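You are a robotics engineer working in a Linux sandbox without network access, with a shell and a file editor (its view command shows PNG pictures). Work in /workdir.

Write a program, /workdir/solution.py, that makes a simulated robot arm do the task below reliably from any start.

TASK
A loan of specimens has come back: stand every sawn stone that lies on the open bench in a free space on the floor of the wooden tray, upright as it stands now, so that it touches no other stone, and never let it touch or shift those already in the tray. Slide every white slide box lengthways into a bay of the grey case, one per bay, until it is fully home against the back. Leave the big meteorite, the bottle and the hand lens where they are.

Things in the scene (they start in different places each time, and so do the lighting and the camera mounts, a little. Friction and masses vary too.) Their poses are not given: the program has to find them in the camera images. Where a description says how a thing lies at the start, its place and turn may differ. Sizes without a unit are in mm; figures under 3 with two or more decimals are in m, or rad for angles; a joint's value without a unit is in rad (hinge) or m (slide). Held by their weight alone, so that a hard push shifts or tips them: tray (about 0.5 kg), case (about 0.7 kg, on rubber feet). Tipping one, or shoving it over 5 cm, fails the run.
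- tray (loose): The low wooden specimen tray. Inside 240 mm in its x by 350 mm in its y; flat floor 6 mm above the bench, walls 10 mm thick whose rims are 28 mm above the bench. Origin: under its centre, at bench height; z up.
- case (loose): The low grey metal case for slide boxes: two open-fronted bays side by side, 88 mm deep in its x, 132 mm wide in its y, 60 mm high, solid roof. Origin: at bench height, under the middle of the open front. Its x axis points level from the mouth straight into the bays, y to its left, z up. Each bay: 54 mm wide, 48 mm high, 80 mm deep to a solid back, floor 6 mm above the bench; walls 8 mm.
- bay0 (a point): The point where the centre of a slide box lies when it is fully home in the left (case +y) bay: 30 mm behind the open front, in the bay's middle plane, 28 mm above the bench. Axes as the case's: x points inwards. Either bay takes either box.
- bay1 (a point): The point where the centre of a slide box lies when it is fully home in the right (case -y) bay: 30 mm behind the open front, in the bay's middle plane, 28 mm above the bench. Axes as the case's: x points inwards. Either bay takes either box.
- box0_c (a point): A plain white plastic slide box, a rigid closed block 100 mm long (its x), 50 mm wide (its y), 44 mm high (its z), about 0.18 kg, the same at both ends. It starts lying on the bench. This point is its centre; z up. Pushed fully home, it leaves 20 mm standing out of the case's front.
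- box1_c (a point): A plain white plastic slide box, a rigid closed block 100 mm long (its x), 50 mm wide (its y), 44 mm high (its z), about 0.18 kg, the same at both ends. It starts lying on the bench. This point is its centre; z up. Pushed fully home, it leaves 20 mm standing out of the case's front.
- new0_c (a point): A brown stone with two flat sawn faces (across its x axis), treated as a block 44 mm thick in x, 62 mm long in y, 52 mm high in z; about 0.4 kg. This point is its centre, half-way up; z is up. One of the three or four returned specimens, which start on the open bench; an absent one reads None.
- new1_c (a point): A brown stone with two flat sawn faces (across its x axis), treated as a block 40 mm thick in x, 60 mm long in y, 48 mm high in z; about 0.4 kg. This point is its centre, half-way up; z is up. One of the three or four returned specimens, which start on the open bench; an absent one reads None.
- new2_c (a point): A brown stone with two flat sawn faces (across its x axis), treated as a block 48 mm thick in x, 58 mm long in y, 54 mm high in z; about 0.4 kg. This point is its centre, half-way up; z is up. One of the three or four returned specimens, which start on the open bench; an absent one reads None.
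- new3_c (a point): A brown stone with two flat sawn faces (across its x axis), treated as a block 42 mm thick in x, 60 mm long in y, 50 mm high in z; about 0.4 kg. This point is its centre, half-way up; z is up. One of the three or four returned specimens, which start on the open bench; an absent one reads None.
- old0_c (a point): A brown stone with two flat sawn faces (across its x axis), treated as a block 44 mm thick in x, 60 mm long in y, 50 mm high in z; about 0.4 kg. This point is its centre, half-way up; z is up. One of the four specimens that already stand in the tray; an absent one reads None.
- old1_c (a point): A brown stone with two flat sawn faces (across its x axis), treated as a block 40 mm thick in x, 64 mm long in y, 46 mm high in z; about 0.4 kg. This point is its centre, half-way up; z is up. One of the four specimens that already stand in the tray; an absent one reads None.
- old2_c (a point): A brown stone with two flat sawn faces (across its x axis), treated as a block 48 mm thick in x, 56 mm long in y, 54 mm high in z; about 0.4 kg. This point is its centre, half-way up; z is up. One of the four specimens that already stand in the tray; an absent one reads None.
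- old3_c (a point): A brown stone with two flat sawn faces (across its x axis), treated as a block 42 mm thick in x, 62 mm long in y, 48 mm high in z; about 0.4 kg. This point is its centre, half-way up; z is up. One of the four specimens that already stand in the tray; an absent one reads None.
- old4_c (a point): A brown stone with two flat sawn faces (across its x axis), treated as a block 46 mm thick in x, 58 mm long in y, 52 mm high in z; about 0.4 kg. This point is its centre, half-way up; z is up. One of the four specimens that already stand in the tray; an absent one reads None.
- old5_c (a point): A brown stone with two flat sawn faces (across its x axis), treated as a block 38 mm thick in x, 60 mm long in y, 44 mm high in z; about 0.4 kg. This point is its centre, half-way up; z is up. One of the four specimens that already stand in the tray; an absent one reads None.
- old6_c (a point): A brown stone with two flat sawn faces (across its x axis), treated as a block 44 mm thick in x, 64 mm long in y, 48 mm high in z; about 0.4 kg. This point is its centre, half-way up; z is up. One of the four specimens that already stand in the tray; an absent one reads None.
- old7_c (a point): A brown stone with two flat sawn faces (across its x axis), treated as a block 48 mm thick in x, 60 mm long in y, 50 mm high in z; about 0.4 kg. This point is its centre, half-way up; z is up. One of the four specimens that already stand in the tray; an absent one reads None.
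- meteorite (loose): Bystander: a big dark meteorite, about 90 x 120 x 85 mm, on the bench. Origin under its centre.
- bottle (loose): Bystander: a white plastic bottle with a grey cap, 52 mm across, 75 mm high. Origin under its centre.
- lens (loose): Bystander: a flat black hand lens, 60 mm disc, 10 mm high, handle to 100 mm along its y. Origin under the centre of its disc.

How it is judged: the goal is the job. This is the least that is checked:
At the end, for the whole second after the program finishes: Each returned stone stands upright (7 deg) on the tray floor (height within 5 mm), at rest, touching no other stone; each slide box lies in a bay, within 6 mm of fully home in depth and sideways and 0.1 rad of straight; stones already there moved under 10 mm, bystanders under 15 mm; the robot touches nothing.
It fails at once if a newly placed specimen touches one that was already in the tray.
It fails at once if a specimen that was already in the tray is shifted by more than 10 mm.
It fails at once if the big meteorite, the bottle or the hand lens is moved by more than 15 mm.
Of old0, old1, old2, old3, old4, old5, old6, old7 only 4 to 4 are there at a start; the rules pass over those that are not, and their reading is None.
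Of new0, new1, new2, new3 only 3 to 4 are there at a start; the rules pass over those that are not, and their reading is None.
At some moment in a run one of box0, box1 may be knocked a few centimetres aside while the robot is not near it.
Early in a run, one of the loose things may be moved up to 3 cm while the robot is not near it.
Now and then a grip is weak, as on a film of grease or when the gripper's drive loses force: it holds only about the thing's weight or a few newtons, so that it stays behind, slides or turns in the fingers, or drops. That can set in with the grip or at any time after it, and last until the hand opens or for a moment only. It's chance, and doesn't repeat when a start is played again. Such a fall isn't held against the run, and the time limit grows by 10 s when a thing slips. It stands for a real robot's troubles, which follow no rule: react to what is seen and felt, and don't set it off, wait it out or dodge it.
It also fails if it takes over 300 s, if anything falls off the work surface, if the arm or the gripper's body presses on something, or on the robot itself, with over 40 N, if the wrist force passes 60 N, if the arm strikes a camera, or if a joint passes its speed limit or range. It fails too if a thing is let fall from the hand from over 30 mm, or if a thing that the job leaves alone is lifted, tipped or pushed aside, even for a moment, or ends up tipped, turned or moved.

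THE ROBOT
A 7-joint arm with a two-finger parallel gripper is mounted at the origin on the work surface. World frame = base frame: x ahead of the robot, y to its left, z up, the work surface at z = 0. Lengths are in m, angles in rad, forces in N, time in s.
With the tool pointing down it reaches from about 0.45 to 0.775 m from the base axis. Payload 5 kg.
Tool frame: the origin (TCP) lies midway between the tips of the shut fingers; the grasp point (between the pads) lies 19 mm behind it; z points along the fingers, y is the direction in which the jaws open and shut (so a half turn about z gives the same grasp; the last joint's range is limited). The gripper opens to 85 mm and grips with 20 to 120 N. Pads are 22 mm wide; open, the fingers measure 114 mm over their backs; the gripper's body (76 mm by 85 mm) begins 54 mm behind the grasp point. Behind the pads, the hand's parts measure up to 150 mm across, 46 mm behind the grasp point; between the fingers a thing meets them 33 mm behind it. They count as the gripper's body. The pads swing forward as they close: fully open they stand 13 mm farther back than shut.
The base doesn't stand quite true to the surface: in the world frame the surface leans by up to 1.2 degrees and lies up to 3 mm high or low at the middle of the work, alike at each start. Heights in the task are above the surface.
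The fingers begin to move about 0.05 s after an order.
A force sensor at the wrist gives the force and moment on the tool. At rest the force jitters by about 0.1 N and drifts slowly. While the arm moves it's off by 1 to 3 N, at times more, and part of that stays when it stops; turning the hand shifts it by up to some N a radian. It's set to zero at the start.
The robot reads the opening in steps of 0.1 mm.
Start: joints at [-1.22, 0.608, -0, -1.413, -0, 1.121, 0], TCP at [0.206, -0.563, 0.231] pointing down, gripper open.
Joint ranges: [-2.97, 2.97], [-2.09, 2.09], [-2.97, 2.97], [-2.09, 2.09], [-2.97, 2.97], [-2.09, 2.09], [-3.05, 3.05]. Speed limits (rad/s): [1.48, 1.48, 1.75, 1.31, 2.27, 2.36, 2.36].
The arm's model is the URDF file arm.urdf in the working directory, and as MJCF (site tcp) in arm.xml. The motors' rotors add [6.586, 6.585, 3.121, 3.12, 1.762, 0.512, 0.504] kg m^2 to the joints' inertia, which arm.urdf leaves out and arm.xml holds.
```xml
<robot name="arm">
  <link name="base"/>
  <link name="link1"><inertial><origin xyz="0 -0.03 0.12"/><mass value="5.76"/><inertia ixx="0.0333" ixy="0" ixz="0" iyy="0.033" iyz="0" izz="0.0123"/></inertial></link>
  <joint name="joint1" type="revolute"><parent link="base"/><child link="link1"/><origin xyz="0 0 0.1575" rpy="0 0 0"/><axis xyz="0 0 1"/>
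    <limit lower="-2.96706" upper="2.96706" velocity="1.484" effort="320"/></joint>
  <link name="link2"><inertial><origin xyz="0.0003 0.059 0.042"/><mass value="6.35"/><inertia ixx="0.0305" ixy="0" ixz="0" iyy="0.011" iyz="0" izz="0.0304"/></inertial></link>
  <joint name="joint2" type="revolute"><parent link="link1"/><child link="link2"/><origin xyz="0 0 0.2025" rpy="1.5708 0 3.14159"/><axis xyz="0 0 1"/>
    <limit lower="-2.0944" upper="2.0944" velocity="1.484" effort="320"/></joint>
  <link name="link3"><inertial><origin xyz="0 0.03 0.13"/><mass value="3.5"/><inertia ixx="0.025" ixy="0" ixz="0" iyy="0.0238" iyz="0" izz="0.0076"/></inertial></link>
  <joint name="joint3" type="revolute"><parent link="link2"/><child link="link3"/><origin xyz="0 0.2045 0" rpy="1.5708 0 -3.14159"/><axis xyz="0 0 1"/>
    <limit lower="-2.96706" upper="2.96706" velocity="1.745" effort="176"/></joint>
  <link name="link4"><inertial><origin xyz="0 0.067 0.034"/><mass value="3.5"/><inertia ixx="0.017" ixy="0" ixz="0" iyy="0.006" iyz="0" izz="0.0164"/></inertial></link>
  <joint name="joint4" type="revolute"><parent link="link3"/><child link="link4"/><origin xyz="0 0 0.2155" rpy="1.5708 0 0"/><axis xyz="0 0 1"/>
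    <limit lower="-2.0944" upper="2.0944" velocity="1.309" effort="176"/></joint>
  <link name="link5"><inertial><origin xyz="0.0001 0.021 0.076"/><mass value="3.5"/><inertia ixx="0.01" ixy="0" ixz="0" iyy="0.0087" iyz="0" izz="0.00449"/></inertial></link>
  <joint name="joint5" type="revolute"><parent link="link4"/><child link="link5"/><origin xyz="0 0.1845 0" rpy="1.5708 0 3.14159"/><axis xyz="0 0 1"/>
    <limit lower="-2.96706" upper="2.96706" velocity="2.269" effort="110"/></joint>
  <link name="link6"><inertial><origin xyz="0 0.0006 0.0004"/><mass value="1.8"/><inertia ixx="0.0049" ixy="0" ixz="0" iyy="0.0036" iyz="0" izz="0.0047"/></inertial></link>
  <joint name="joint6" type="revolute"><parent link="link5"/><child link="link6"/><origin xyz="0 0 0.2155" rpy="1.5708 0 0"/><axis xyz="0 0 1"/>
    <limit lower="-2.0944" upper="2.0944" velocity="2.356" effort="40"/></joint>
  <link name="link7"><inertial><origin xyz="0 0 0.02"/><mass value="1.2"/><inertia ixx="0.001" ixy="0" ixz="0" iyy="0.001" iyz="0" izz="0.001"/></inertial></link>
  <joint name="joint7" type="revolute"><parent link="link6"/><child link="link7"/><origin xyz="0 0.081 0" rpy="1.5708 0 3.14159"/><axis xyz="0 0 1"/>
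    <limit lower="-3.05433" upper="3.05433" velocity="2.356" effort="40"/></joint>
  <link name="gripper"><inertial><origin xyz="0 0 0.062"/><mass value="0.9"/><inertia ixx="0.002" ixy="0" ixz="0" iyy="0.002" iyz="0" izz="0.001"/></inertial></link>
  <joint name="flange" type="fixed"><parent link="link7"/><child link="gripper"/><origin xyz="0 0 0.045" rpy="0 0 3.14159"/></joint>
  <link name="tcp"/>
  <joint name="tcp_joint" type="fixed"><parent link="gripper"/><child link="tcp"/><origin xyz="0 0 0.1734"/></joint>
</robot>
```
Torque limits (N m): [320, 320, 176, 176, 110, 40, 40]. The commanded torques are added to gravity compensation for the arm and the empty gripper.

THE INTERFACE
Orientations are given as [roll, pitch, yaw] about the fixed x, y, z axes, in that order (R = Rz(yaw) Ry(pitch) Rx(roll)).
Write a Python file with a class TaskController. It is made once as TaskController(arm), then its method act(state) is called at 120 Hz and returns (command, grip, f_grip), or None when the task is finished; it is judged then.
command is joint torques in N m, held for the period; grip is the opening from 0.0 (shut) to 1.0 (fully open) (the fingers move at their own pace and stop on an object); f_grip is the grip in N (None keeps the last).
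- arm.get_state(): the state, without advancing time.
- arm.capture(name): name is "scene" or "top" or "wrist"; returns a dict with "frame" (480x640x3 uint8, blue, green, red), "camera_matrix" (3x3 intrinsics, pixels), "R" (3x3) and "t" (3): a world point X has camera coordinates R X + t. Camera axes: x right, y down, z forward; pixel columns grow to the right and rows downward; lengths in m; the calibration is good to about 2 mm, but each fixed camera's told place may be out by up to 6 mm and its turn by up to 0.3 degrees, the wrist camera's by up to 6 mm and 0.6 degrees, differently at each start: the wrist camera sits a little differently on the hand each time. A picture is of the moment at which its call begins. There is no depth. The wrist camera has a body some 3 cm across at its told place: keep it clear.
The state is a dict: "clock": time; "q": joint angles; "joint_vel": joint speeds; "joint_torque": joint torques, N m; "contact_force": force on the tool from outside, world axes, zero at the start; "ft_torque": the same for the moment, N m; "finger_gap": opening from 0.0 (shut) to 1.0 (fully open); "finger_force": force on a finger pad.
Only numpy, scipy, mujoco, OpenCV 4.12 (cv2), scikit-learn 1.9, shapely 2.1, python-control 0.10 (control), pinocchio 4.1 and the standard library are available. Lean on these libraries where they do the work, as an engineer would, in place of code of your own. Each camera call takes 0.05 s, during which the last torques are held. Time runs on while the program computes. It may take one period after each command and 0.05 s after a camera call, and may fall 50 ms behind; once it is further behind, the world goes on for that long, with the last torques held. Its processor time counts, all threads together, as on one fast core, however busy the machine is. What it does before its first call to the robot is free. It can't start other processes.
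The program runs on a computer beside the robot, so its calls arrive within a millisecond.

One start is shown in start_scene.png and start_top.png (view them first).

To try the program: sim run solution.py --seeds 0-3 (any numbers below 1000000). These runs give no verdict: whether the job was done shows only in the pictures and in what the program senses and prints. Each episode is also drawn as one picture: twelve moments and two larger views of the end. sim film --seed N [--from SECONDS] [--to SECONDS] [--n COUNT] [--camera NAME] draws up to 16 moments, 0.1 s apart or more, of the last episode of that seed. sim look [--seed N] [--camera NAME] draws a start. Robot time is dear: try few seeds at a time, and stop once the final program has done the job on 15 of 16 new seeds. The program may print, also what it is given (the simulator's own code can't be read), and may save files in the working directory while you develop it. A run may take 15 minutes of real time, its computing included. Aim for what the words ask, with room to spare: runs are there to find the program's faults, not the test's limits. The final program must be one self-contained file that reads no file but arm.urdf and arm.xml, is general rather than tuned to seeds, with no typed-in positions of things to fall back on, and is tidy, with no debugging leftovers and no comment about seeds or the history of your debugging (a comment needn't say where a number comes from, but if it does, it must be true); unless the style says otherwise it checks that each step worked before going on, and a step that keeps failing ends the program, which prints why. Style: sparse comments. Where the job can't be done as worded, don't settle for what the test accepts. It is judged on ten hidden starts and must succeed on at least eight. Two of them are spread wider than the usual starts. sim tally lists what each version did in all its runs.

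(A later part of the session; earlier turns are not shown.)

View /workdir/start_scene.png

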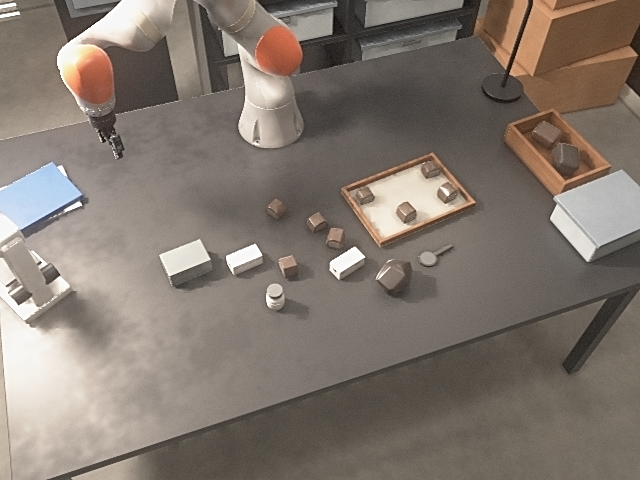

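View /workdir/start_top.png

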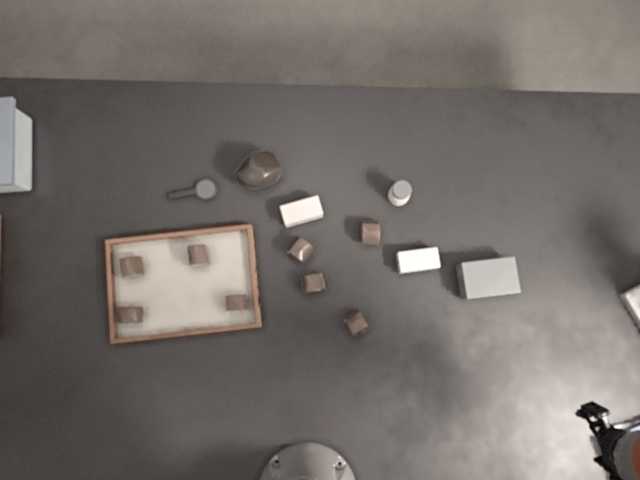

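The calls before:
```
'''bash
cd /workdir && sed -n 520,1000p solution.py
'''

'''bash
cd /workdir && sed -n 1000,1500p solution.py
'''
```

```text


# ---------------------------------------------------------------- planning

REACH = (0.425, 0.795)  # with the tool pointing straight down
LEANING_REACH = 0.37
GRASP_HEIGHTS = (0.015, 0.028)  # of the TCP above the thing's foot: usual, and clear of the tray's rim
MAX_GAP = 0.085
FINGER = 0.0145
PAD = 0.022


@dataclass
class Obstacle:
    name: str
    shape: shapely.Polygon
    height: float
    penalty: float  # how much worse than open bench it is to carry something over it


@dataclass
class Grasp:
    pose: np.ndarray  # of the thing, turned so that the jaws close along its y
    size: tuple
    floor: float
    shift: float  # of the tool along the thing's x
    z: float
    gap: float
    room: float

    def parts(self):
        """(shift, size, height above the thing's foot) of the thing and of the hand as it lets go."""
        hand = hand_parts(self.size[1] + 0.008)
        return [(0.0, self.size, 0.0)] + [(self.shift, size, self.z + above) for size, above in hand]


def within_reach(xy, nearest=REACH[0]):
    radius = np.linalg.norm(np.asarray(xy)[..., :2], axis=-1)
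    return (radius > nearest) & (radius < REACH[1])


def hand_parts(gap):
    """(size in tool x and y, height of the underside above the TCP) of fingers, linkage and body."""
    return [((PAD + 0.003, gap + 2 * FINGER), 0.002), ((0.030, gap + 0.044), 0.038),
            ((0.040, gap + 0.066), 0.046), ((0.080, max(0.130, gap + 0.066)), 0.070)]


def hand_clearance(pose, z, gap, obstacles):
    room = 0.05
    for size, above in hand_parts(gap):
        part = rectangle(pose, size)
        for o in obstacles:
            if o.height > z + above:
                room = min(room, part.distance(o.shape) or -np.sqrt(part.intersection(o.shape).area))
    return room


def choose_grasp(pose, size, floor, shifts, obstacles):
    """The grasp with the most room for the fingers, near the thing's middle if that will do."""
    near = [o for o in obstacles if o.shape.distance(shapely.Point(pose[:2])) < 0.12]
    options = []
    for shift, z, play in product(shifts, GRASP_HEIGHTS, (0.011, 0.008, 0.005, 0.003)):
        tool, gap = offset(pose, shift), min(size[1] + 2 * play, MAX_GAP)
        room = min(play, hand_clearance(tool, floor + z, gap, near)) if within_reach(tool, LEANING_REACH) else -1.0
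        options.append(Grasp(pose, size, floor, shift, z, gap, room))
    return max(options, key=lambda g: g.room + 2 * min(g.room, 0.004) - 0.25 * abs(g.shift) - 0.55 * g.z)


def box_distance(centres, halves, centre, half):
    gap = np.abs(centres - centre) - halves - half
    return np.linalg.norm(np.maximum(gap, 0), axis=-1) + np.minimum(gap.max(axis=-1), 0)


def free_places(tray, standing, tall, count):
    """Poses on the tray floor for `count` stones, spread for the most room; returns (room, pose) pairs."""
    inner = np.array(TRAY[:2]) / 2 - TRAY_WALL
    x, y, across = (g.ravel() for g in np.meshgrid(np.arange(-0.09, 0.091, 0.004), np.arange(-0.144, 0.145, 0.004), (0, 1)))
    keep = within_reach(to_bench(tray, np.c_[x, y]), LEANING_REACH + 0.015)
    centres, across = np.c_[x, y][keep], across[keep]

    def halves(hx, hy):
        return np.where(across[:, None], (hy, hx), (hx, hy))

    def bounds(shape):
        local = to_local(tray, shape.exterior.coords)
        return (local.max(axis=0) + local.min(axis=0)) / 2, np.ptp(local, axis=0) / 2

    body = halves(STONE[0] / 2, STONE[1] / 2)
    fingers = halves(STONE[0] / 2 + FINGER + 0.005, 0.014)
    base = (inner - np.abs(centres) - np.maximum(body, fingers)).min(axis=1)
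    too_near = REACH[0] - np.linalg.norm(to_bench(tray, centres), axis=1)
    base = np.minimum(2 * base + 0.002, np.where(too_near > 0, 0.012 - 0.15 * too_near, 0.03))
    for shape in standing:
        base = np.minimum(base, box_distance(centres, body, *bounds(shape)))
        base = np.minimum(base, box_distance(centres, fingers, *bounds(shape)) - 0.004)
    for shape in tall:
        base = np.minimum(base, box_distance(centres, halves(0.062, 0.02), *bounds(shape)) + 0.005)

    def beside(i):
        return np.min([box_distance(centres, body, centres[i], body[i]),
                       box_distance(centres, fingers, centres[i], body[i]),
                       box_distance(centres, body, centres[i], fingers[i])], axis=0) + 0.002

    best, rng = (-np.inf, []), np.random.default_rng(0)
    for _ in range(10):
        chosen, limits = [], []
        lean = 0.04 * centres @ rng.normal(size=2)
        for _ in range(count):
            chosen.append((np.minimum(np.min([base] + limits, axis=0), 0.010) * 10 + lean - 0.003 * across).argmax())
            limits.append(beside(chosen[-1]))
        for k in list(range(count)) * 3:
            chosen[k] = (np.min([base] + limits[:k] + limits[k + 1:], axis=0) - 0.001 * across).argmax()
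            limits[k] = beside(chosen[k])
        rooms = [min([base[i]] + [limit[i] for j, limit in enumerate(limits) if j != k]) for k, i in enumerate(chosen)]
        if min(rooms) + 0.1 * sum(rooms) > best[0]:
            best = (min(rooms) + 0.1 * sum(rooms), [(r, offset(tray, *centres[i], across[i] * np.pi / 2)) for r, i in zip(rooms, chosen)])
    return best[1]


def find_route(start, goal, size, obstacles):
    """Points 5 mm apart from start to goal that lead round things rather than over them."""
    step, low = 0.008, np.array([0.05, -0.76])
    grid = low + step * np.indices((98, 191)).transpose(1, 2, 0)
    cost = np.where(within_reach(grid, LEANING_REACH + 0.01) & in_work_area(grid, 0.035), 1.0, 1e4)
    cost += 200 * np.maximum(REACH[0] - np.linalg.norm(grid, axis=-1), 0)
    inner, outer = sum(size) / 4 + 0.008, np.hypot(*size) / 2 + 0.025
    for penalty in {o.penalty for o in obstacles}:
        group = [o.shape.buffer(0.02 * (o.height > 0.07), 2) for o in obstacles if o.penalty == penalty]
        shape = shapely.union_all(group).buffer(step / 2, 2)
        apart = step * ndimage.distance_transform_edt(~shapely.contains_xy(shape, grid[..., 0], grid[..., 1])) + step / 2
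        cost += penalty * np.clip((inner - apart) / 0.02, 0, 1) + np.clip((outer - apart) / 0.02, 0, 1.5)
    index = np.arange(cost.size).reshape(cost.shape)
    moves = [(1, 0), (0, 1), (1, 1), (1, -1), (2, 1), (2, -1), (1, 2), (1, -2)]
    a = np.concatenate([index[:-2, 2:-2].ravel()] * len(moves))
    b = np.concatenate([index[:-2, 2:-2].ravel() + i * cost.shape[1] + j for i, j in moves])
    lengths = np.repeat(np.hypot(*np.transpose(moves)), len(a) // len(moves))
    graph = sparse.csr_matrix((lengths * (cost.flat[a] + cost.flat[b]), (a, b)), shape=(cost.size,) * 2)
    first, node = (index[tuple(np.round((p[:2] - low) / step).astype(int))] for p in (start, goal))
    before = dijkstra(graph, directed=False, indices=first, return_predecessors=True)[1]
    route = [goal[:2]]
    while before[node] >= 0 and before[node] != first:
        node = before[node]
        route.append(grid.reshape(-1, 2)[node])
    line = shapely.LineString([start[:2]] + route[::-1])
    count = max(14, int(line.length / 0.005))
    xy = shapely.get_coordinates(shapely.line_interpolate_point(line, np.linspace(0, 1, count), normalized=True))
    padded = np.pad(xy, ((12, 12), (0, 0)), mode="reflect", reflect_type="odd")
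    return ndimage.gaussian_filter1d(padded, 3, axis=0)[12:-12]


def plan_carry(grasp, goal, goal_floor, tray, obstacles):
    """Along a low carry: the thing's poses, the heights of its foot, and the floor where it could be set down (else nan)."""
    xy = find_route(grasp.pose, goal, grasp.size, obstacles)
    apart = shapely.distance(shapely.points(xy), shapely.union_all([o.shape for o in obstacles]))
    freedom = ndimage.gaussian_filter1d(np.clip(apart - np.hypot(*grasp.size) / 2, 0.001, 0.03), 3)
    turned = np.r_[0, np.cumsum(freedom[1:])] / freedom[1:].sum()
    poses = np.c_[xy, grasp.pose[2] + (goal[2] - grasp.pose[2]) * turned]

    floors = np.where(shapely.contains_xy(rectangle(tray, TRAY), *xy.T), FLOOR, 0.0)
    heights, rests = floors + 0.016, floors.copy()
    for shift, size, above in grasp.parts():
        swept = np.array([rectangle(offset(pose, shift), size) for pose in poses])
        for o in obstacles:
            gaps = shapely.distance(swept, o.shape)
            margins = np.full(len(xy), 0.010 if o.name == "bystander" else 0.008 if above == 0 else 0.004)
            for end, stretch in ((0, slice(0, 10)), (-1, slice(-10, None))):  # a neighbour at either end is no reason to climb
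                margins[stretch] = np.minimum(margins[stretch], max(0.003, 0.7 * gaps[end]))
            close = gaps < margins
            heights[close] = np.maximum(heights[close], o.height + 0.015 - above)
            rests[close & (o.height > floors + above)] = np.nan
    rests[0], rests[-1] = grasp.floor, goal_floor
    run = 0.005 * np.abs(np.subtract.outer(*[np.arange(len(xy))] * 2))
    return poses, (ndimage.maximum_filter1d(heights, 5) - 0.9 * run).max(axis=1), rests


def free_bench_spot(near, size, obstacles):
    """The closest pose with the turn of `near` that has open bench all round it."""
    taken = shapely.union_all([o.shape for o in obstacles])
    xy = WORK_CENTRE[:2] + 0.02 * (np.indices((21, 41)).reshape(2, -1).T - (10, 20))
    free = within_reach(0.95 * xy) & within_reach(1.05 * xy)
    free &= shapely.distance(shapely.points(xy), taken) > max(size[:2]) / 2 + 0.04
    if not free.any():
        raise StepFailed("there is no free bench to put a thing aside on")
    return np.r_[min(xy[free], key=lambda p: distance(p, near)), near[2]]


# ---------------------------------------------------------------- the arm

DT = 1 / 120
UP = np.array([0.0, 0.0, 1.0])
JOINT_RANGE = np.array([2.9, 2.05, 2.9, 2.075, 2.9, 1.85, 2.98])
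JOINT_SPEED = 0.78 * np.array([1.48, 1.48, 1.75, 1.31, 2.27, 2.36, 2.36])
TORQUE_LIMIT = np.array([320, 320, 176, 176, 110, 40, 40])
SHOULDER, UPPER_ARM, FOREARM, HAND = 0.36, 0.42, 0.40, 0.2994
SENSED_MASS = 2.15  # what the force sensor feels when the empty hand accelerates
SAFE_Z = 0.115  # TCP height that clears everything on the bench


def tool_down(yaws):
    return Rotation.from_euler("xyz", np.stack(np.broadcast_arrays(np.pi, 0, yaws), axis=-1))


def lean_needed(xy):
    """Rotation vectors that keep the wrist in reach when the TCP is close to the base."""
    radius = np.linalg.norm(xy, axis=-1, keepdims=True)
    return np.maximum(REACH[0] - radius, 0) / HAND * np.cross(UP, at_height(xy / radius, 0))


class Arm:
    """Computed-torque tracking; every motion is a generator that yields once per period."""

    def __init__(self):
        self.model = mujoco.MjModel.from_xml_path("arm.xml")
        self.model.opt.gravity[:] = 0
        self.model.opt.disableflags |= mujoco.mjtDisableBit.mjDSBL_CONSTRAINT
        self.data = mujoco.MjData(self.model)
        self.rig = Rig()
        self.zero_turn = self.forward(np.zeros(7))[1]
        self.target = self.clock = self.q = self.qd = self.gap = self.pad_force = None
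        self.speed, self.acceleration, self.bias = np.zeros((3, 7))
        self.opening, self.squeeze = 1.0, 25.0
        self.coasting = False
        self.fixed_lean = None
        self.forces = deque(maxlen=24)

    def sense(self, state):
        self.clock = state["clock"]
        self.q, self.qd = np.array(state["q"]), np.array(state["joint_vel"])
        self.gap = MAX_GAP * state["finger_gap"]
        self.pad_force = state["finger_force"]
        jacobian = np.zeros((3, 7))
        mujoco.mj_jacSite(self.model, self.data, jacobian, None, self.model.site("tcp").id)
        self.forces.append((state["contact_force"] + SENSED_MASS * jacobian @ self.acceleration) @ self.rig.bench_turn)
        if self.target is None:
            self.target = self.q.copy()

    def command(self):
        error = self.target - self.q
        self.data.qpos[:], self.data.qvel[:] = self.q, self.qd
        self.data.qacc[:] = self.acceleration + 625 * error + 45 * (self.speed - self.qd)
        if self.coasting:
            self.data.qacc[:] = 0
        mujoco.mj_inverse(self.model, self.data)
        torque = self.data.qfrc_inverse + self.bias
        push = np.zeros(7)
        mujoco.mj_mulM(self.model, self.data, push, np.clip(error, -0.002, 0.002))
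        self.bias = self.bias + 3000 * DT * push
        return np.clip(torque, -TORQUE_LIMIT, TORQUE_LIMIT), self.opening, self.squeeze

    def force(self, samples=4):
        return np.mean(list(self.forces)[-samples:], axis=0)

    def forward(self, q):
        self.data.qpos[:] = q
        mujoco.mj_kinematics(self.model, self.data)
        mujoco.mj_comPos(self.model, self.data)
        to_bench_axes = self.rig.bench_turn.T
        return (to_bench_axes @ (self.data.site("tcp").xpos - self.rig.bench_shift),
                to_bench_axes @ self.data.site("tcp").xmat.reshape(3, 3))

    def where(self):
        """Planar pose and height of the commanded TCP."""
        p, R = self.forward(self.target)
        return np.r_[p[:2], np.arctan2(R[1, 0] + R[0, 1], R[0, 0] - R[1, 1])], p[2]

    def inverse(self, positions, turns):
        """Elbow-up joints with joint 3 at zero, and whether each row is within the joint ranges."""
        R = self.rig.bench_turn @ turns.as_matrix().reshape(-1, 3, 3)
        wrist = np.atleast_2d(positions) @ self.rig.bench_turn.T + self.rig.bench_shift - HAND * R[:, :, 2]
        out, up = np.hypot(wrist[:, 0], wrist[:, 1]), wrist[:, 2] - SHOULDER
        cosine = (out ** 2 + up ** 2 - UPPER_ARM ** 2 - FOREARM ** 2) / (2 * UPPER_ARM * FOREARM)
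        bend = np.arccos(np.clip(cosine, -1, 1))
        q1 = np.arctan2(wrist[:, 1], wrist[:, 0])
        q2 = np.arctan2(out, up) - np.arctan2(FOREARM * np.sin(bend), UPPER_ARM + FOREARM * np.cos(bend))
        forearm = Rotation.from_euler("ZY", np.c_[q1, q2 + bend])
        hand = (forearm.inv() * Rotation.from_matrix(R @ self.zero_turn.T)).as_euler("ZYZ")
        q = np.c_[q1, q2, 0 * q1, -bend, hand]
        return q, np.all(np.abs(q) < JOINT_RANGE, axis=1) & (bend > 0.3)

    def wait(self, seconds):
        end = self.clock + seconds
        while self.clock < end:
            yield

    def coast(self):
        """Leave only the steady torque on, so that the arm stays put while the program computes."""
        self.coasting = True
        yield
        self.coasting = False

    def play(self, joints, seconds, ramp, until=None, ease=None):
        """Follow joint waypoints, at least `seconds` a leg. `until` stops it dead, `ease` smoothly; True if one did."""
        yield from self.wait(0.03)
        legs = np.maximum(seconds, (np.abs(np.diff(joints, axis=0)) / JOINT_SPEED).max(axis=1))
        knots = np.r_[0, np.cumsum(legs + 1e-6)]
        window = np.hanning(int(ramp / DT) + 2)
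        times = np.arange(-len(window) * DT, knots[-1] + (len(window) + 1) * DT, DT)
        q = np.transpose([np.convolve(np.interp(times, knots, j), window / window.sum(), "valid") for j in joints.T])
        speed = np.gradient(q, DT, axis=0)
        acceleration = np.gradient(speed, DT, axis=0)
        place, rate, braking, halted = 0.0, 1.0, 0.0, False
        while place < len(q) - 1 and rate > 0 and not halted:
            i, last = int(place), self.clock
            self.target = q[i] + (place - i) * (q[i + 1] - q[i])
            self.speed, self.acceleration = rate * speed[i], rate ** 2 * acceleration[i] - braking * speed[i]
            if ease and not braking and ease():
                braking = 1 / 0.15
            yield
            place += rate * (self.clock - last) / DT
            rate -= braking * (self.clock - last)
            halted = bool(until and until())
        if halted:
            self.target = self.q.copy()
        elif rate > 0:
            self.target = joints[-1]
        self.speed, self.acceleration = np.zeros((2, 7))
        return halted or rate <= 0

    def swing(self, goal):
        travel = np.abs(goal - self.target).max()
        yield from self.play(np.array([self.target, goal]), 0.15, np.clip(0.25 + travel, 0.3, 0.55))

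    def joints_for(self, poses, heights):
        lean = lean_needed(poses[:, :2]) if self.fixed_lean is None else self.fixed_lean
        joints, valid = self.inverse(at_height(poses[:, :2], heights), Rotation.from_rotvec(lean) * tool_down(poses[:, 2]))
        if not valid.all() or np.abs(np.diff(joints, axis=0)).max(initial=0) > 3:
            raise StepFailed("a move would leave the arm's reach")
        return joints

    def trace(self, poses, heights, speed, until=None, ease=None):
        joints = self.joints_for(poses, heights)
        joints[0] = self.target
        lengths = np.linalg.norm(np.diff(np.c_[poses[:, :2], heights], axis=0), axis=1)
        seconds = np.maximum(lengths / speed, np.abs(np.diff(poses[:, 2])) / 1.3)
        return (yield from self.play(joints, seconds, 0.3 if speed > 0.1 else 0.2, until, ease))

    def line(self, pose=None, z=None, speed=0.2, until=None, ease=None):
        here, height = self.where()
        pose = here if pose is None else np.r_[pose[:2], here[2] + wrap(pose[2] - here[2])]
        heights = np.linspace(height, height if z is None else z, 12)
        return (yield from self.trace(np.linspace(here, pose, 12), heights, speed, until, ease))

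    def rise(self):
        if self.where()[1] < SAFE_Z - 0.005:
            yield from self.line(z=SAFE_Z, speed=0.3)

    def hover(self, pose):
        yield from self.swing(self.joints_for(pose[None], SAFE_Z)[0])

    def feel(self, direction, limit, samples=4):
        """A test that the force along `direction` has grown by `limit` from its present value."""
        rest = self.force(8)
        return lambda: (self.force(samples) - rest) @ direction > limit

    def bumped(self):
        forces = np.array(self.forces)[:, :2]
        return np.linalg.norm(forces[-4:].mean(axis=0) - forces[:10].mean(axis=0)) > 5.0

    def set_jaws(self, gap, squeeze=25.0):
        self.opening, self.squeeze = float(np.clip(gap / MAX_GAP, 0, 1)), squeeze

    def close_jaws(self, squeeze):
        """Close gently, then firmly. The pads swing down as they close, so the arm gives way afterwards."""
        yield from self.wait(0.05)
        bias = self.bias
        self.set_jaws(0)
        yield from self.await_jaws()
        self.set_jaws(0, squeeze)
        yield from self.wait(0.2)
        self.target, self.bias = self.q.copy(), bias

    def await_jaws(self):
        yield from self.wait(0.1)
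        for _ in range(20):
            before = self.gap
            yield from self.wait(0.1)
            if abs(self.gap - before) < 0.0003:
                return


# ---------------------------------------------------------------- the job

TIME_LIMIT = 300.0
MAX_FAILURES = 5
GRIP = 70.0
STONE_WIDTHS = (0.036, 0.0505)
BOX_WIDTHS = (0.046, 0.053)
HOME_TOLERANCE = 0.002
LAUNCH_GAP = 0.011  # between a lined-up box and the case
REAR_GRIP = 0.038  # behind a box's centre; lets it go past half-way in beside a box that is home
FEED_DEPTH = 0.054


class TaskController:
    def __init__(self, arm):
        self.robot, self.arm = arm, Arm()
        self.job = self.run()
        self.parked = self.camera_place = self.camera_projection = None
        self.layout = self.tray = self.case = self.tray_spot = None
        self.top_shift = np.zeros(2)
        self.stones = []
        self.places = []  # in the tray's frame: of the old stones, then of the returned ones
        self.ghosts = []  # where the top camera shows a stone and the wrist camera none
        self.in_bay, self.bays_fresh = [None, None], False
        self.load, self.failures = None, 0

    def act(self, state):
        self.arm.sense(state)
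        try:
            next(self.job)
        except StopIteration:
            return None
        return self.arm.command()

    def run(self):
        """Repeat each step, looking afresh every time, until it finds nothing left to do."""
        arm = self.arm
        self.parked = arm.q.copy()
        view = View(self.robot.capture("wrist"), arm.rig, True)
        tcp, tool = arm.forward(arm.q)
        self.camera_place, self.camera_projection = (view.centre - tcp) @ tool, view.K @ view.R @ tool
        for step in (self.calibrate, self.next_stone, self.next_box, self.next_stone):
            finished = False
            while not finished:
                try:
                    finished, self.failures = (yield from step()), 0
                except StepFailed as reason:
                    self.failures += 1
                    print(f"{arm.clock:.0f} s: {reason}")
                    with suppress(StepFailed):
                        yield from self.let_go()
                if self.failures == MAX_FAILURES or arm.clock > TIME_LIMIT:
                    print(f"Giving up in {step.__name__}:", "out of time." if arm.clock > TIME_LIMIT else "it keeps failing.")
                    return
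        self.report()

    def report(self):
        gap = min(a.shape.distance(b.shape) for a, b in combinations(self.stones, 2))
        shift = max(distance(stone.pose, to_bench(self.tray, place)) for stone, place in zip(self.old_stones(), self.places))
        print(f"Done after {self.arm.clock:.0f} s: {len(self.stones)} stones in the tray, at least {1000 * gap:.0f} mm apart, "
              f"the old ones within {1000 * shift:.0f} mm of their places; "
              f"the boxes {1000 * self.depth(0):.1f} and {1000 * self.depth(1):.1f} mm into bays {1000 * BAY_DEPTH:.0f} mm deep.")

    # ---- looking

    def think(self):
        yield from self.arm.wait(0.12)
        yield from self.arm.coast()

    def picture(self, name):
        yield from self.think()
        return View(self.robot.capture(name), self.arm.rig, name == "wrist")

    def viewpoints(self, target, radius, height, leans, yaws, tilt):
        """Joint angles that put the wrist camera at target + height * (lean, 1) with `radius` round it in view."""
        lean = np.repeat(np.array(leans, float), len(yaws), axis=0)
        turns = Rotation.from_rotvec(tilt * np.cross(UP, at_height(lean, 0))) * tool_down(np.tile(yaws, len(leans)))
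        ray = at_height(lean, 1.0)
        tcp = target + height * ray - turns.apply(self.camera_place)
        lowest = tcp[:, 2] - 0.06 * np.abs(turns.apply((0, 1, 0))[:, 2])
        extra = np.maximum(SAFE_Z - lowest, 0)[:, None]
        joints, valid = self.arm.inverse(tcp + extra * ray, turns)
        for edge in ((radius, 0, 0), (-radius, 0, 0), (0, radius, 0), (0, -radius, 0)):
            pixel = turns.inv().apply(edge - (height + extra) * ray) @ self.camera_projection.T
            pixel = pixel[:, :2] / pixel[:, 2:]
            valid &= np.all((pixel > 0) & (pixel < (IMAGE_WIDTH, FINGER_ROW)), axis=1)
        return joints[valid]

    def look_at(self, target, radius, height, leans=((0, 0),), yaws=None, tilt=0.5):
        """Take a wrist picture from the nearest viewpoint, or from a higher one if none is in reach."""
        arm = self.arm
        yield from arm.rise()
        if self.failures:  # a retry looks from a slightly different place
            target = target + at_height(0.01 * turn(2.0 * self.failures)[:, 0], 0)
        if yaws is None:
            yaws = arm.where()[0][2] + np.arange(16) * np.pi / 8
        for higher in (0.0, 0.07, 0.14, 0.21):
            joints = self.viewpoints(target, radius, height + higher, leans, yaws, tilt)
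            if len(joints):
                arm.set_jaws(MAX_GAP)
                yield from arm.swing(min(joints, key=lambda q: np.linalg.norm((q - arm.target) / JOINT_SPEED)))
```

```text
                yield from arm.swing(min(joints, key=lambda q: np.linalg.norm((q - arm.target) / JOINT_SPEED)))
                return (yield from self.picture("wrist"))
        raise StepFailed("the wrist camera cannot get a view that is needed")

    def survey(self):
        yield from self.arm.rise()
        yield from self.arm.swing(np.r_[self.parked[:6], np.clip(self.arm.target[6], -1.5, 1.5)])
        view = yield from self.picture("top")
        stowed = [rectangle(box - np.r_[self.top_shift, 0], BOX) for box in self.in_bay if box is not None]
        self.layout = find_layout(view, self.layout, 2 - len(stowed), stowed)
        self.ghosts = [g for g in self.ghosts if all(distance(g, stone.pose) > 0.025 for stone in self.stones)]
        self.layout.stones = [s for s in self.layout.stones if all(distance(self.corrected(s), g) > 0.008 for g in self.ghosts)]

    def corrected(self, spot):
        return np.r_[spot[:2] + self.top_shift, spot[2:]]

    def calibrate(self):
        yield from self.survey()
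        case, tray = self.layout.case, self.layout.tray
        facing = np.arctan2(case[1], case[0])
        case_views = [(facing + yaw, turn(case[2]) @ lean) for yaw, lean in
                      ((-1.5, (-0.08, 0)), (-0.8, (-0.11, 0)), (0, (-0.03, -0.17)), (0.6, (-0.05, 0.16)), (1.5, (-0.08, 0)))]
        tray_views = [(tray[2], (0.04, -0.05)), (tray[2], (-0.06, 0.1)), (tray[2] + np.pi / 2, (0, 0))]
        sightings = []
        for pose, size, height, views in ((case, CASE, 0.28, case_views), (tray, TRAY, 0.47, tray_views)):
            outlines = []
            for yaw, lean in views:
                with suppress(StepFailed):
                    view = yield from self.look_at(np.r_[pose[:2], size[2]], 0.06, height, [lean], [yaw], tilt=1.7)
                    pose, outline = measure_rectangle(view, pose, size, 0.045, (12, 7) if size == CASE else (6, 4))
                    outlines.append(outline)
            if len(outlines) < len(views) / 2:
                raise StepFailed("too few good views to calibrate the wrist camera")
            sightings.append((pose, outlines))
        yield from self.think()
        rig, (self.case, self.tray), error = fit_rig(sightings)
        if error > 0.8:
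            raise StepFailed(f"the wrist views disagree by {error:.1f} pixels")
        self.arm.rig = rig
        yield from self.survey()
        pairs = ((self.case, self.layout.case, case), (self.tray, self.layout.tray, tray))
        shifts = [measured[:2] - now[:2] for measured, now, first in pairs if distance(now, first) < 0.004]
        if not shifts:
            raise StepFailed("the case and the tray both moved during calibration")
        self.top_shift = np.mean(shifts, axis=0)
        if distance(self.layout.tray, tray) < 0.004:
            self.tray_spot = self.layout.tray
        return True

    def obstacles(self, but=None):
        """Everything on the bench, except the stone or box at `but`."""
        layout = self.layout
        fixed = [Obstacle("tray", wall, TRAY[2], 6) for wall in tray_walls(self.tray)]
        fixed.append(Obstacle("case", rectangle(self.corrected(layout.case), CASE), CASE[2], 8))
        fixed += [Obstacle("case", rectangle(box, BOX), BOX[2] + FLOOR, 8) for box in self.in_bay if box is not None]
        for shape, height in ((layout.meteorite, 0.088), (layout.bottle, 0.075), (layout.lens, 0.011)):
            fixed.append(Obstacle("bystander", shapely.transform(shape, lambda xy: xy + self.top_shift), height, 20))
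        stones = [(stone.shape, stone.floor) for stone in self.stones]
        stones += [(shapely.Point(self.corrected(spot)).buffer(0.032, 4), self.floor_at(spot)) for spot in self.unmeasured()]
        loose = [Obstacle("stone", shape, floor + STONE[2], 20 if floor else 8) for shape, floor in stones]
        loose += [Obstacle("box", rectangle(self.corrected(box), BOX), BOX[2], 8) for box in layout.boxes]
        return fixed + [o for o in loose if but is None or distance(o.shape.centroid.coords[0], but) > 0.028]

    def floor_at(self, spot):
        inside = np.abs(to_local(self.layout.tray, spot[:2])) < np.array(TRAY[:2]) / 2 - TRAY_WALL
        return FLOOR if inside.all() else 0.0

    def unmeasured(self):
        return [spot for spot in self.layout.stones if not any(stone.spot is spot for stone in self.stones)]

    def outline_from_above(self, centre, floor):
        """Hulls of the stone near `centre`, and the yaw of their sides to within a quarter turn."""
        others, seen = self.obstacles(but=centre), False
        for lean in (0.0, -0.12, 0.12):
            view = yield from self.look_at(np.r_[centre[:2], floor + 0.03], 0.05, 0.23, [(lean, lean)])
            if hulls := stone_outline(view, centre, floor, others):
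                centre, last, seen = np.array(hulls[1].centroid.coords[0]), centre, True
                if distance(centre, last) < 0.014 and 0.0014 < hulls[0].area < 0.0046:
                    return hulls, min(np.arange(0, np.pi / 2, 0.02), key=lambda yaw: enclose(hulls[0], yaw)[1].prod())
        if not seen:
            self.ghosts.append(centre)
        raise StepFailed("the wrist camera cannot make out a stone where one was expected")

    def measure_footprint(self, centre, spot=None):
        hulls, yaw = yield from self.outline_from_above(centre, FLOOR)
        self.stones.append(Stone(*enclose(hulls[1], yaw), FLOOR, spot))

    def measure_stone(self, spot):
        """Check that a stone stands upright and measure it, with the x axis of its pose across the sawn faces."""
        floor = self.floor_at(spot)
        hulls, yaw = yield from self.outline_from_above(self.corrected(spot), floor)
        pose, size = enclose(hulls[0], yaw)
        likely = yaw + np.pi / 2 * size.argmin()
        unseen, contrasts = [0, 1, 2, 3], {}
        for axis, enough in ((0, 0.06), (1, 0.03), (0, 0.03), (1, 0.015)):
            leans = {k: 0.7 * turn(likely + k * np.pi / 2)[:, 0] for k in unseen if k % 2 == axis}
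            with suppress(StepFailed):
                view = yield from self.look_at(np.r_[pose[:2], floor + 0.027], 0.05, 0.21, list(leans.values()))
                k = max(leans, key=lambda k: leans[k] @ (view.centre[:2] - pose[:2]))
                unseen.remove(k)
                side = likely + k * np.pi / 2
                contrasts[side] = patch_contrast(view, offset(np.r_[pose[:2], side], 0.022), floor)
            if max(contrasts.values(), default=0) > enough:
                break
        else:
            raise StepFailed("a stone shows no upright sawn face; it may have fallen over")
        side = max(contrasts, key=contrasts.get)
        yaw = min(side + np.arange(-0.25, 0.25, 0.01), key=lambda yaw: enclose(hulls[0], yaw)[1][0])
        (pose, size), (whole, whole_size) = (enclose(hull, yaw) for hull in hulls)
        stone = Stone(offset(pose, 0, to_local(pose, whole[:2])[1]), np.array([size[0], whole_size[1]]), floor, spot)
        self.stones = [other for other in self.stones if other.spot is not spot] + [stone]
        return stone

    def update_stones(self):
        """Survey, keep what has not moved, and measure the tray and the stones in it afresh where needed."""
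        yield from self.survey()
        layout, kept = self.layout, []
        for spot, stone in product(layout.stones, self.stones):
            if distance(self.corrected(spot), stone.pose) < 0.014 and (stone.spot is None or distance(spot, stone.spot) < 0.0045):
                stone.spot = spot
                kept.append(stone)
        self.stones = kept
        if self.tray_spot is None or np.abs((layout.tray - self.tray_spot) * (1, 1, 0.2)).max() > 0.002:
            guess = self.corrected(layout.tray)
            view = yield from self.look_at(np.r_[guess[:2], TRAY[2]], 0.06, 0.47, yaws=guess[2] + np.array([0, np.pi]))
            self.tray, self.tray_spot = measure_rectangle(view, guess, TRAY, 0.03)[0], layout.tray
        while unknown := [spot for spot in self.unmeasured() if self.floor_at(spot)]:
            spot = min(unknown, key=lambda s: distance(s, self.arm.where()[0]))
            centre = self.corrected(spot)
            if self.places and all(distance(centre, to_bench(self.tray, place)) > 0.035 for place in self.places):
                yield from self.measure_stone(spot)
                self.places.append(to_local(self.tray, centre))
            else:
                yield from self.measure_footprint(centre, spot)
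        standing = [stone for stone in self.stones if stone.floor]
        if len(standing) < max(OLD_STONES, len(self.places)):
            raise StepFailed("fewer stones are seen in the tray than stood there")
        self.places = self.places or [to_local(self.tray, stone.pose[:2]) for stone in standing]

    def update_bays(self):
        guess = self.corrected(self.layout.case)
        view = yield from self.look_at(np.r_[offset(guess, -0.028)[:2], CASE[2]], 0.05, 0.30, yaws=guess[2] + np.array([0, np.pi]))
        self.case = measure_rectangle(view, guess, CASE, 0.035)[0]
        self.in_bay = [box_at_bay(view, self.mouth(bay)) for bay in (0, 1)]
        for bay, box in enumerate(self.in_bay):
            if box is not None and self.depth(bay) < ENTERED:
                others = [o for o in self.obstacles(but=box) if o.name != "case"]
                if hand_clearance(offset(box, -REAR_GRIP), GRASP_HEIGHTS[0], BOX[1] + 0.008, others) < 0:
                    self.in_bay[bay] = None
        self.bays_fresh = True

    def mouth(self, bay):
        return offset(self.case, -CASE[0] / 2, BAY_Y[bay])

    def depth(self, bay):
        if self.in_bay[bay] is None:
            return -np.inf
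        return to_local(self.mouth(bay), self.in_bay[bay][:2])[0] + BOX[0] / 2

    # ---- handling

    def descend(self, pose, z, gap):
        arm = self.arm
        yield from arm.rise()
        arm.set_jaws(gap)
        yield from arm.hover(pose)
        yield from arm.await_jaws()
        if (yield from arm.line(z=z + 0.06, speed=0.15, until=arm.feel(UP, 8))) or \
                (yield from arm.line(z=z, speed=0.06, until=arm.feel(UP, 6))):
            raise StepFailed("the fingers met something on the way down")

    def grip(self, grasp, widths):
        arm = self.arm
        yield from self.descend(offset(grasp.pose, grasp.shift), grasp.floor + grasp.z, grasp.gap)
        self.load = replace(grasp)
        yield from arm.close_jaws(GRIP)
        self.load.z = arm.where()[1] - grasp.floor
        if not widths[0] < arm.gap < widths[1]:
            raise StepFailed(f"the jaws closed to {1000 * arm.gap:.0f} mm, which is not the expected width")
        self.load.gap = min(grasp.gap, arm.gap + 0.010)

    def load_lost(self):
        return self.arm.gap < 0.030

    def grip_weak(self):
        return self.arm.pad_force < 0.6 * GRIP

    def let_go(self):
        """Lower whatever is in the hand until it rests, open the jaws and rise."""
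        arm = self.arm
        if self.load:
            rest = self.load.floor + self.load.z
            yield from arm.wait(0.1)
            landed = False
            if not self.load_lost() and arm.where()[1] > rest + 0.01:
                landed = yield from arm.line(z=rest + 0.005, speed=0.04, until=arm.feel(UP, 5.5))
            if not self.load_lost() and arm.where()[1] > rest + 0.001 and not landed:
                yield from arm.line(z=rest - 0.003, speed=0.012, until=arm.feel(UP, 4.0))
            arm.set_jaws(self.load.gap)
            self.load = None
            yield from arm.await_jaws()
            yield from arm.line(z=arm.where()[1] + 0.045, speed=0.1)
        yield from arm.rise()
        arm.fixed_lean = None

    def slip_watch(self, by_eye):
        """A test, true from then on, that the grip has weakened or the load is seen to have sunk in it."""
        arm = self.arm
        first, looked, slipped = None, -np.inf, False

        def test():
            nonlocal first, looked, slipped
            slipped = slipped or self.grip_weak()
            if by_eye and not slipped and arm.clock > looked + 0.35:
                view = View(self.robot.capture("wrist"), arm.rig, True)
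                edges, looked = grip_edges(view, *arm.forward(arm.q), arm.gap), arm.clock
                first = edges if first is None else first
                slipped = has_sunk(first, edges)
            return slipped

        return test

    def transfer(self, grasp, goal, floor, widths, obstacles, by_eye=False):
        """Pick a thing up and set it down at the pose `goal`, either way round."""
        arm = self.arm
        facing = [np.arctan2(p[1], p[0]) for p in (grasp.pose, goal)]
        options = []
        for a, b in product((0, np.pi), repeat=2):
            twists = wrap(facing[0] - grasp.pose[2] + a), wrap(facing[1] - goal[2] + b)
            start, end = (np.r_[p[:2], f - t] for p, f, t in zip((grasp.pose, goal), facing, twists))
            shift = grasp.shift * np.cos(a)
            cramped = hand_clearance(offset(end, shift), floor + grasp.z, grasp.size[1] + 0.01, obstacles) < 0.002
            effort = abs(end[2] - start[2]) + 0.3 * abs(twists[0] - arm.target[6]) + 4 * cramped
            options.append((effort + 10 * (max(np.abs(twists)) > 2.5), replace(grasp, pose=start, shift=shift), end))
        _, grasp, goal = min(options, key=lambda option: option[0])
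        yield from self.think()
        poses, heights, rests = plan_carry(grasp, goal, floor, self.tray, obstacles)
        poses, heights = np.array([offset(pose, grasp.shift) for pose in poses]), heights + grasp.z
        arm.joints_for(poses, heights)

        yield from self.grip(grasp, widths)
        slipped = self.slip_watch(by_eye)
        yield from arm.coast()
        if not slipped():
            yield from arm.line(z=heights[0], speed=0.07, ease=self.grip_weak)
            yield from arm.wait(0.2)
        if slipped() or arm.where()[1] < heights[0] - 0.001:
            raise StepFailed("the grip is weak; setting the load down to grip it again")
        yield from self.carry(poses, heights, rests, slipped)
        yield from self.let_go()

    def carry(self, poses, heights, rests, slipped):
        """Follow the path; after a slip or a bump, go to the nearest point of it where the load can stand."""
        arm = self.arm
        havens = np.flatnonzero(~np.isnan(rests))

        def progress():
            return np.linalg.norm((poses - arm.where()[0])[:, :2], axis=1).argmin()

        def haven(i):
            return havens[np.where(havens < i, i - havens + 8, havens - i).argmin()]

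        def should_stop():
            return slipped() and haven(progress() + 3) <= progress() + 3

        stopped = yield from arm.trace(poses, heights, 0.17, lambda: self.load_lost() or arm.bumped(), should_stop)
        if not stopped:
            self.load.floor = rests[-1]
            return
        here, hit = progress(), not (slipped() or self.load_lost())
        end = havens[havens <= max(here - 3, 0)][-1] if hit else haven(here)
        self.load.floor = rests[end]
        if end != here and not self.load_lost():
            way = np.linspace(here, end, abs(end - here) + 1).astype(int)
            yield from arm.trace(poses[way], heights[way], 0.12, self.load_lost)
        raise StepFailed("the load met something" if hit else "the load slipped in the fingers")

    # ---- stones

    def old_stones(self):
        return [min(self.stones, key=lambda s: distance(s.pose, to_bench(self.tray, place))) for place in self.places[:OLD_STONES]]

    def crowded(self):
        """Returned stones in the tray that touch another stone."""
        standing, old = [stone for stone in self.stones if stone.floor], self.old_stones()
        return [stone for stone in standing if stone not in old
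                and any(other is not stone and stone.shape.intersects(other.shape) for other in standing)]

    def next_stone(self):
        yield from self.update_stones()
        waiting = [spot for spot in self.layout.stones if not self.floor_at(spot)] + [s.spot for s in self.crowded()]
        if not waiting:
            if len(self.stones) < OLD_STONES + FEWEST_RETURNED:
                raise StepFailed("a returned stone is neither in the tray nor seen on the bench")
            return True
        blocked, reason = [], None
        for spot in sorted(waiting, key=lambda s: distance(s, self.tray)):
            try:
                stone = yield from self.measure_stone(spot)
            except StepFailed as failure:
                reason = failure
                continue
            obstacles = self.obstacles(but=stone.pose)
            size = (max(stone.size[1], STONE[1]), np.clip(stone.size[0], 0.042, 0.050))
            grasp = choose_grasp(offset(stone.pose, yaw=np.pi / 2), size, stone.floor, (0, 0.007, -0.007), obstacles)
            if grasp.room > 0.002:
                yield from self.shelve(stone, grasp, len(waiting), obstacles)
                return False
            blocked.append(stone)
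        if not blocked:
            raise reason
        yield from self.make_room(blocked[0])
        return False

    def shelve(self, stone, grasp, count, obstacles):
        yield from self.think()
        places = free_places(self.tray, [s.shape for s in self.stones if s.floor and s is not stone],
                             [o.shape for o in obstacles if o.height > 0.07], count)
        room, place = max(places, key=lambda p: (p[0] > 0.006, distance(p[1], stone.pose)))
        if room < 0.004:
            raise StepFailed("there is no free space left in the tray")
        self.stones.remove(stone)
        yield from self.transfer(grasp, offset(place, yaw=np.pi / 2), FLOOR, STONE_WIDTHS, obstacles, by_eye=True)
        yield from self.measure_footprint(place)
        if not stone.floor:
            self.places.append(to_local(self.tray, place[:2]))

    def make_room(self, stone):
        """Free a stone's sawn faces: move the box beside it, or else the stone itself, held by its ends."""
        for box in map(self.corrected, self.layout.boxes):
            if rectangle(box, BOX).distance(stone.shape) < 0.025:
                with suppress(StepFailed):
                    yield from self.move_box(box, None)
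                    return
                yield from self.let_go()
        obstacles = self.obstacles(but=stone.pose)
        grasp = choose_grasp(stone.pose, (STONE[0], stone.size[1]), stone.floor, (0, 0.007, -0.007), obstacles)
        if grasp.room < 0.001:
            raise StepFailed("there is no room for the fingers beside a stone")
        self.stones.remove(stone)
        yield from self.transfer(grasp, free_bench_spot(stone.pose, STONE, obstacles), 0.0, (0.04, 0.07), obstacles)

    # ---- boxes

    def next_box(self):
        if not self.bays_fresh:
            yield from self.update_bays()
        self.bays_fresh = False
        begun = [bay for bay in (0, 1) if -np.inf < self.depth(bay) < BAY_DEPTH - HOME_TOLERANCE]
        if begun:
            bay = max(begun, key=self.depth)
            before = self.depth(bay)
            if before > ENTERED:
                yield from self.push_home(bay)
            elif before > -0.004:
                yield from self.draw_back(bay)
                return False
            else:
                yield from self.feed(bay)
            yield from self.update_bays()
            if self.depth(bay) < min(before + 0.015, BAY_DEPTH - HOME_TOLERANCE):
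                raise StepFailed("the box has gone no further into its bay")
        elif any(box is None for box in self.in_bay):
            yield from self.line_up()
        else:
            return True
        return False

    def box_grasp(self, box):
        return choose_grasp(box, BOX[:2], 0.0, (0, 0.012, -0.012, 0.024, -0.024, 0.036, -0.036), self.obstacles(but=box))

    def move_box(self, box, goal):
        """Carry a box to `goal`, or to some free bench if that is None. False if it had to be nudged free instead."""
        view = yield from self.look_at(np.r_[box[:2], BOX[2]], 0.06, 0.23)
        seen = measure_rectangle(view, box, BOX, 0.02)[0]
        yield from self.think()
        grasp, obstacles = self.box_grasp(seen), self.obstacles(but=seen)
        if grasp.room < 0.002:
            yield from self.nudge(seen, obstacles)
            return False
        if goal is None:
            lanes = Obstacle("case", rectangle(offset(self.case, -0.11), (0.14, 0.17)), 0, 0)
            goal = free_bench_spot(seen, BOX, obstacles + [lanes])
        self.layout.boxes = [other for other in self.layout.boxes if distance(self.corrected(other), box) > 0.01]
        yield from self.transfer(grasp, goal, 0.0, BOX_WIDTHS, obstacles)
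        return True

    def nudge(self, box, obstacles):
        """Push a hemmed-in box lengthways with the shut fingers to where it can be gripped."""
        arm, z = self.arm, 0.018
        options = []
        for way, stroke, (yaw, finger) in product((0, np.pi), (0.03, 0.055, 0.08, 0.11), ((0, PAD / 2), (np.pi / 2, FINGER))):
            start = offset(box, yaw=way)
            tool = [offset(start, x - BOX[0] / 2 - finger, 0, yaw) for x in np.linspace(-0.008, stroke, 7)]
            ahead = rectangle(offset(start, (BOX[0] + stroke) / 2 + 0.005), (stroke + 0.01, BOX[1] - 0.006))
            if within_reach(tool, LEANING_REACH).all() and not any(ahead.intersects(o.shape) for o in obstacles):
                room = min(hand_clearance(pose, z, 0.0, obstacles) for pose in tool)
                freed = choose_grasp(offset(start, stroke), BOX[:2], 0.0, (0, 0.024), obstacles).room
                if room > 0.002 and freed > 0.002:
                    options.append((min(room, 0.01) + freed - 0.03 * stroke - 0.001 * yaw, tool[0], tool[-1]))
            yield
        if not options:
            raise StepFailed("a box can be neither gripped nor pushed free")
        _, start, end = max(options, key=lambda option: option[0])
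        flip = np.pi * (abs(wrap(start[2] - np.arctan2(start[1], start[0]))) > np.pi / 2)
        yield from self.descend(offset(start, yaw=flip), z, 0.0)
        yield from arm.wait(0.15)
        along = (end - start)[:2] / distance(end, start)
        jammed = yield from arm.line(offset(end, yaw=flip), speed=0.035, until=arm.feel(-at_height(along, 0), 4.5, 8))
        yield from arm.line(arm.where()[0] - at_height(0.008 * along, 0), speed=0.05)
        if jammed:
            raise StepFailed("the box met something while being pushed free")

    def line_up(self):
        """Lay a loose box in front of an empty bay."""
        yield from self.survey()
        yield from self.think()
        options = []
        for box in map(self.corrected, self.layout.boxes):
            others = shapely.union_all([o.shape for o in self.obstacles(but=box) if o.name != "case"])
            graspable = self.box_grasp(box).room > 0.002
            for bay in (bay for bay in (0, 1) if self.in_bay[bay] is None):
                goal = offset(self.mouth(bay), -LAUNCH_GAP - BOX[0] / 2)
                used = rectangle(goal, BOX).union(rectangle(offset(goal, -0.01), (0.08, BOX[1] + 2 * FINGER + 0.012)))
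                options.append(((graspable, min(used.distance(others), 0.01), -distance(box, goal)), box, bay, goal))
        if not options:
            raise StepFailed("the top camera does not see a box that is missing from the case")
        (_, room, _), box, bay, goal = max(options, key=lambda option: option[0])
        if room < 0.003 and len(self.layout.boxes) > 1:
            yield from self.move_box(box, None)
        elif room < 0.001:
            raise StepFailed("there is no room in front of the case")
        elif (yield from self.move_box(box, goal)):
            yield from self.update_bays()
            if self.in_bay[bay] is None:
                raise StepFailed("the box is not lined up with its bay")

    def grip_rear(self, bay):
        box = self.in_bay[bay]
        sideways = at_height(turn(box[2])[:, 1], 0)
        yield from self.arm.rise()
        self.arm.fixed_lean = 1.8 * (lean_needed(offset(box, -REAR_GRIP - 0.01)[:2]) @ sideways) * sideways
        yield from self.grip(Grasp(box, BOX[:2], 0.0, -REAR_GRIP, GRASP_HEIGHTS[0], BOX[1] + 0.012, 0.006), BOX_WIDTHS)

    def draw_back(self, bay):
        """Pull a box away from the bay's sill, where it can be neither lifted nor pushed."""
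        yield from self.grip_rear(bay)
        yield from self.arm.line(offset(self.arm.where()[0], -LAUNCH_GAP), speed=0.03)
        yield from self.let_go()

    def feed(self, bay):
        """Lift the lined-up box over the sill by its rear end and feed it past half-way into the bay."""
        arm, mouth, box = self.arm, self.mouth(bay), self.in_bay[bay]
        yield from self.grip_rear(bay)
        lying = held_box((yield from self.picture("wrist")), box, 0.0)
        lift = FLOOR + 0.002
        yield from arm.line(z=self.load.z + lift, speed=0.04)
        lifted = held_box((yield from self.picture("wrist")), box, lift)
        if lying is None or lifted is None:
            raise StepFailed("the box is not where it should be in the fingers")
        nose_rise = (lifted - lying) @ (0, 0, 0, 1, -BOX[0] / 2)
        if abs(nose_rise - lift) > 0.0015 or self.grip_weak():
            raise StepFailed("the box sagged in the fingers")
        tool = arm.where()[0]
        from_nose = np.r_[to_local(lifted[:3], tool[:2]) - (BOX[0] / 2, 0), tool[2] - lifted[2]]
        yield from arm.line(offset(mouth, *from_nose + (self.depth(bay), 0, 0)), speed=0.04)
        yield from arm.wait(0.12)
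        caught = arm.feel(-at_height(turn(mouth[2])[:, 0], 0), 3.5, 6)
        if (yield from arm.line(offset(mouth, *from_nose + (FEED_DEPTH, 0, 0)), speed=0.03, until=caught, ease=self.grip_weak)):
            if not caught():
                raise StepFailed("the grip weakened while feeding the box in")
            yield from arm.line(offset(arm.where()[0], -0.008), speed=0.03)
            raise StepFailed("the box caught on the case")
        self.load.floor = FLOOR
        yield from self.let_go()

    def push_home(self, bay):
        """Push with the shut fingers, rising with the box's rear end if that has tipped down."""
        arm, mouth, depth = self.arm, self.mouth(bay), self.depth(bay)
        behind, z = -BOX[0] - PAD / 2, 0.016
        yield from self.descend(offset(mouth, depth + behind - 0.007), z, 0.0)
        yield from arm.wait(0.15)
        firm = arm.feel(-at_height(turn(mouth[2])[:, 0], 0), 4.5, 6)
        tipped, at = depth < 0.052, depth
        strokes = [(0.032, 0, 0.025), (0.054, 0.33, 0.02)] if tipped else []
        strokes += [(BAY_DEPTH - 0.003, 0.12 if tipped else 0.04, 0.025), (BAY_DEPTH + 0.0008, 0.1, 0.006)]
        for to, slope, speed in strokes:
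            if to > at:
                z += slope * (to - at + (0.007 if at == depth else 0))
                at = to
                if (yield from arm.line(offset(mouth, to + behind), z, speed, firm)):
                    break
        yield from arm.line(offset(arm.where()[0], -0.008), speed=0.05)
```

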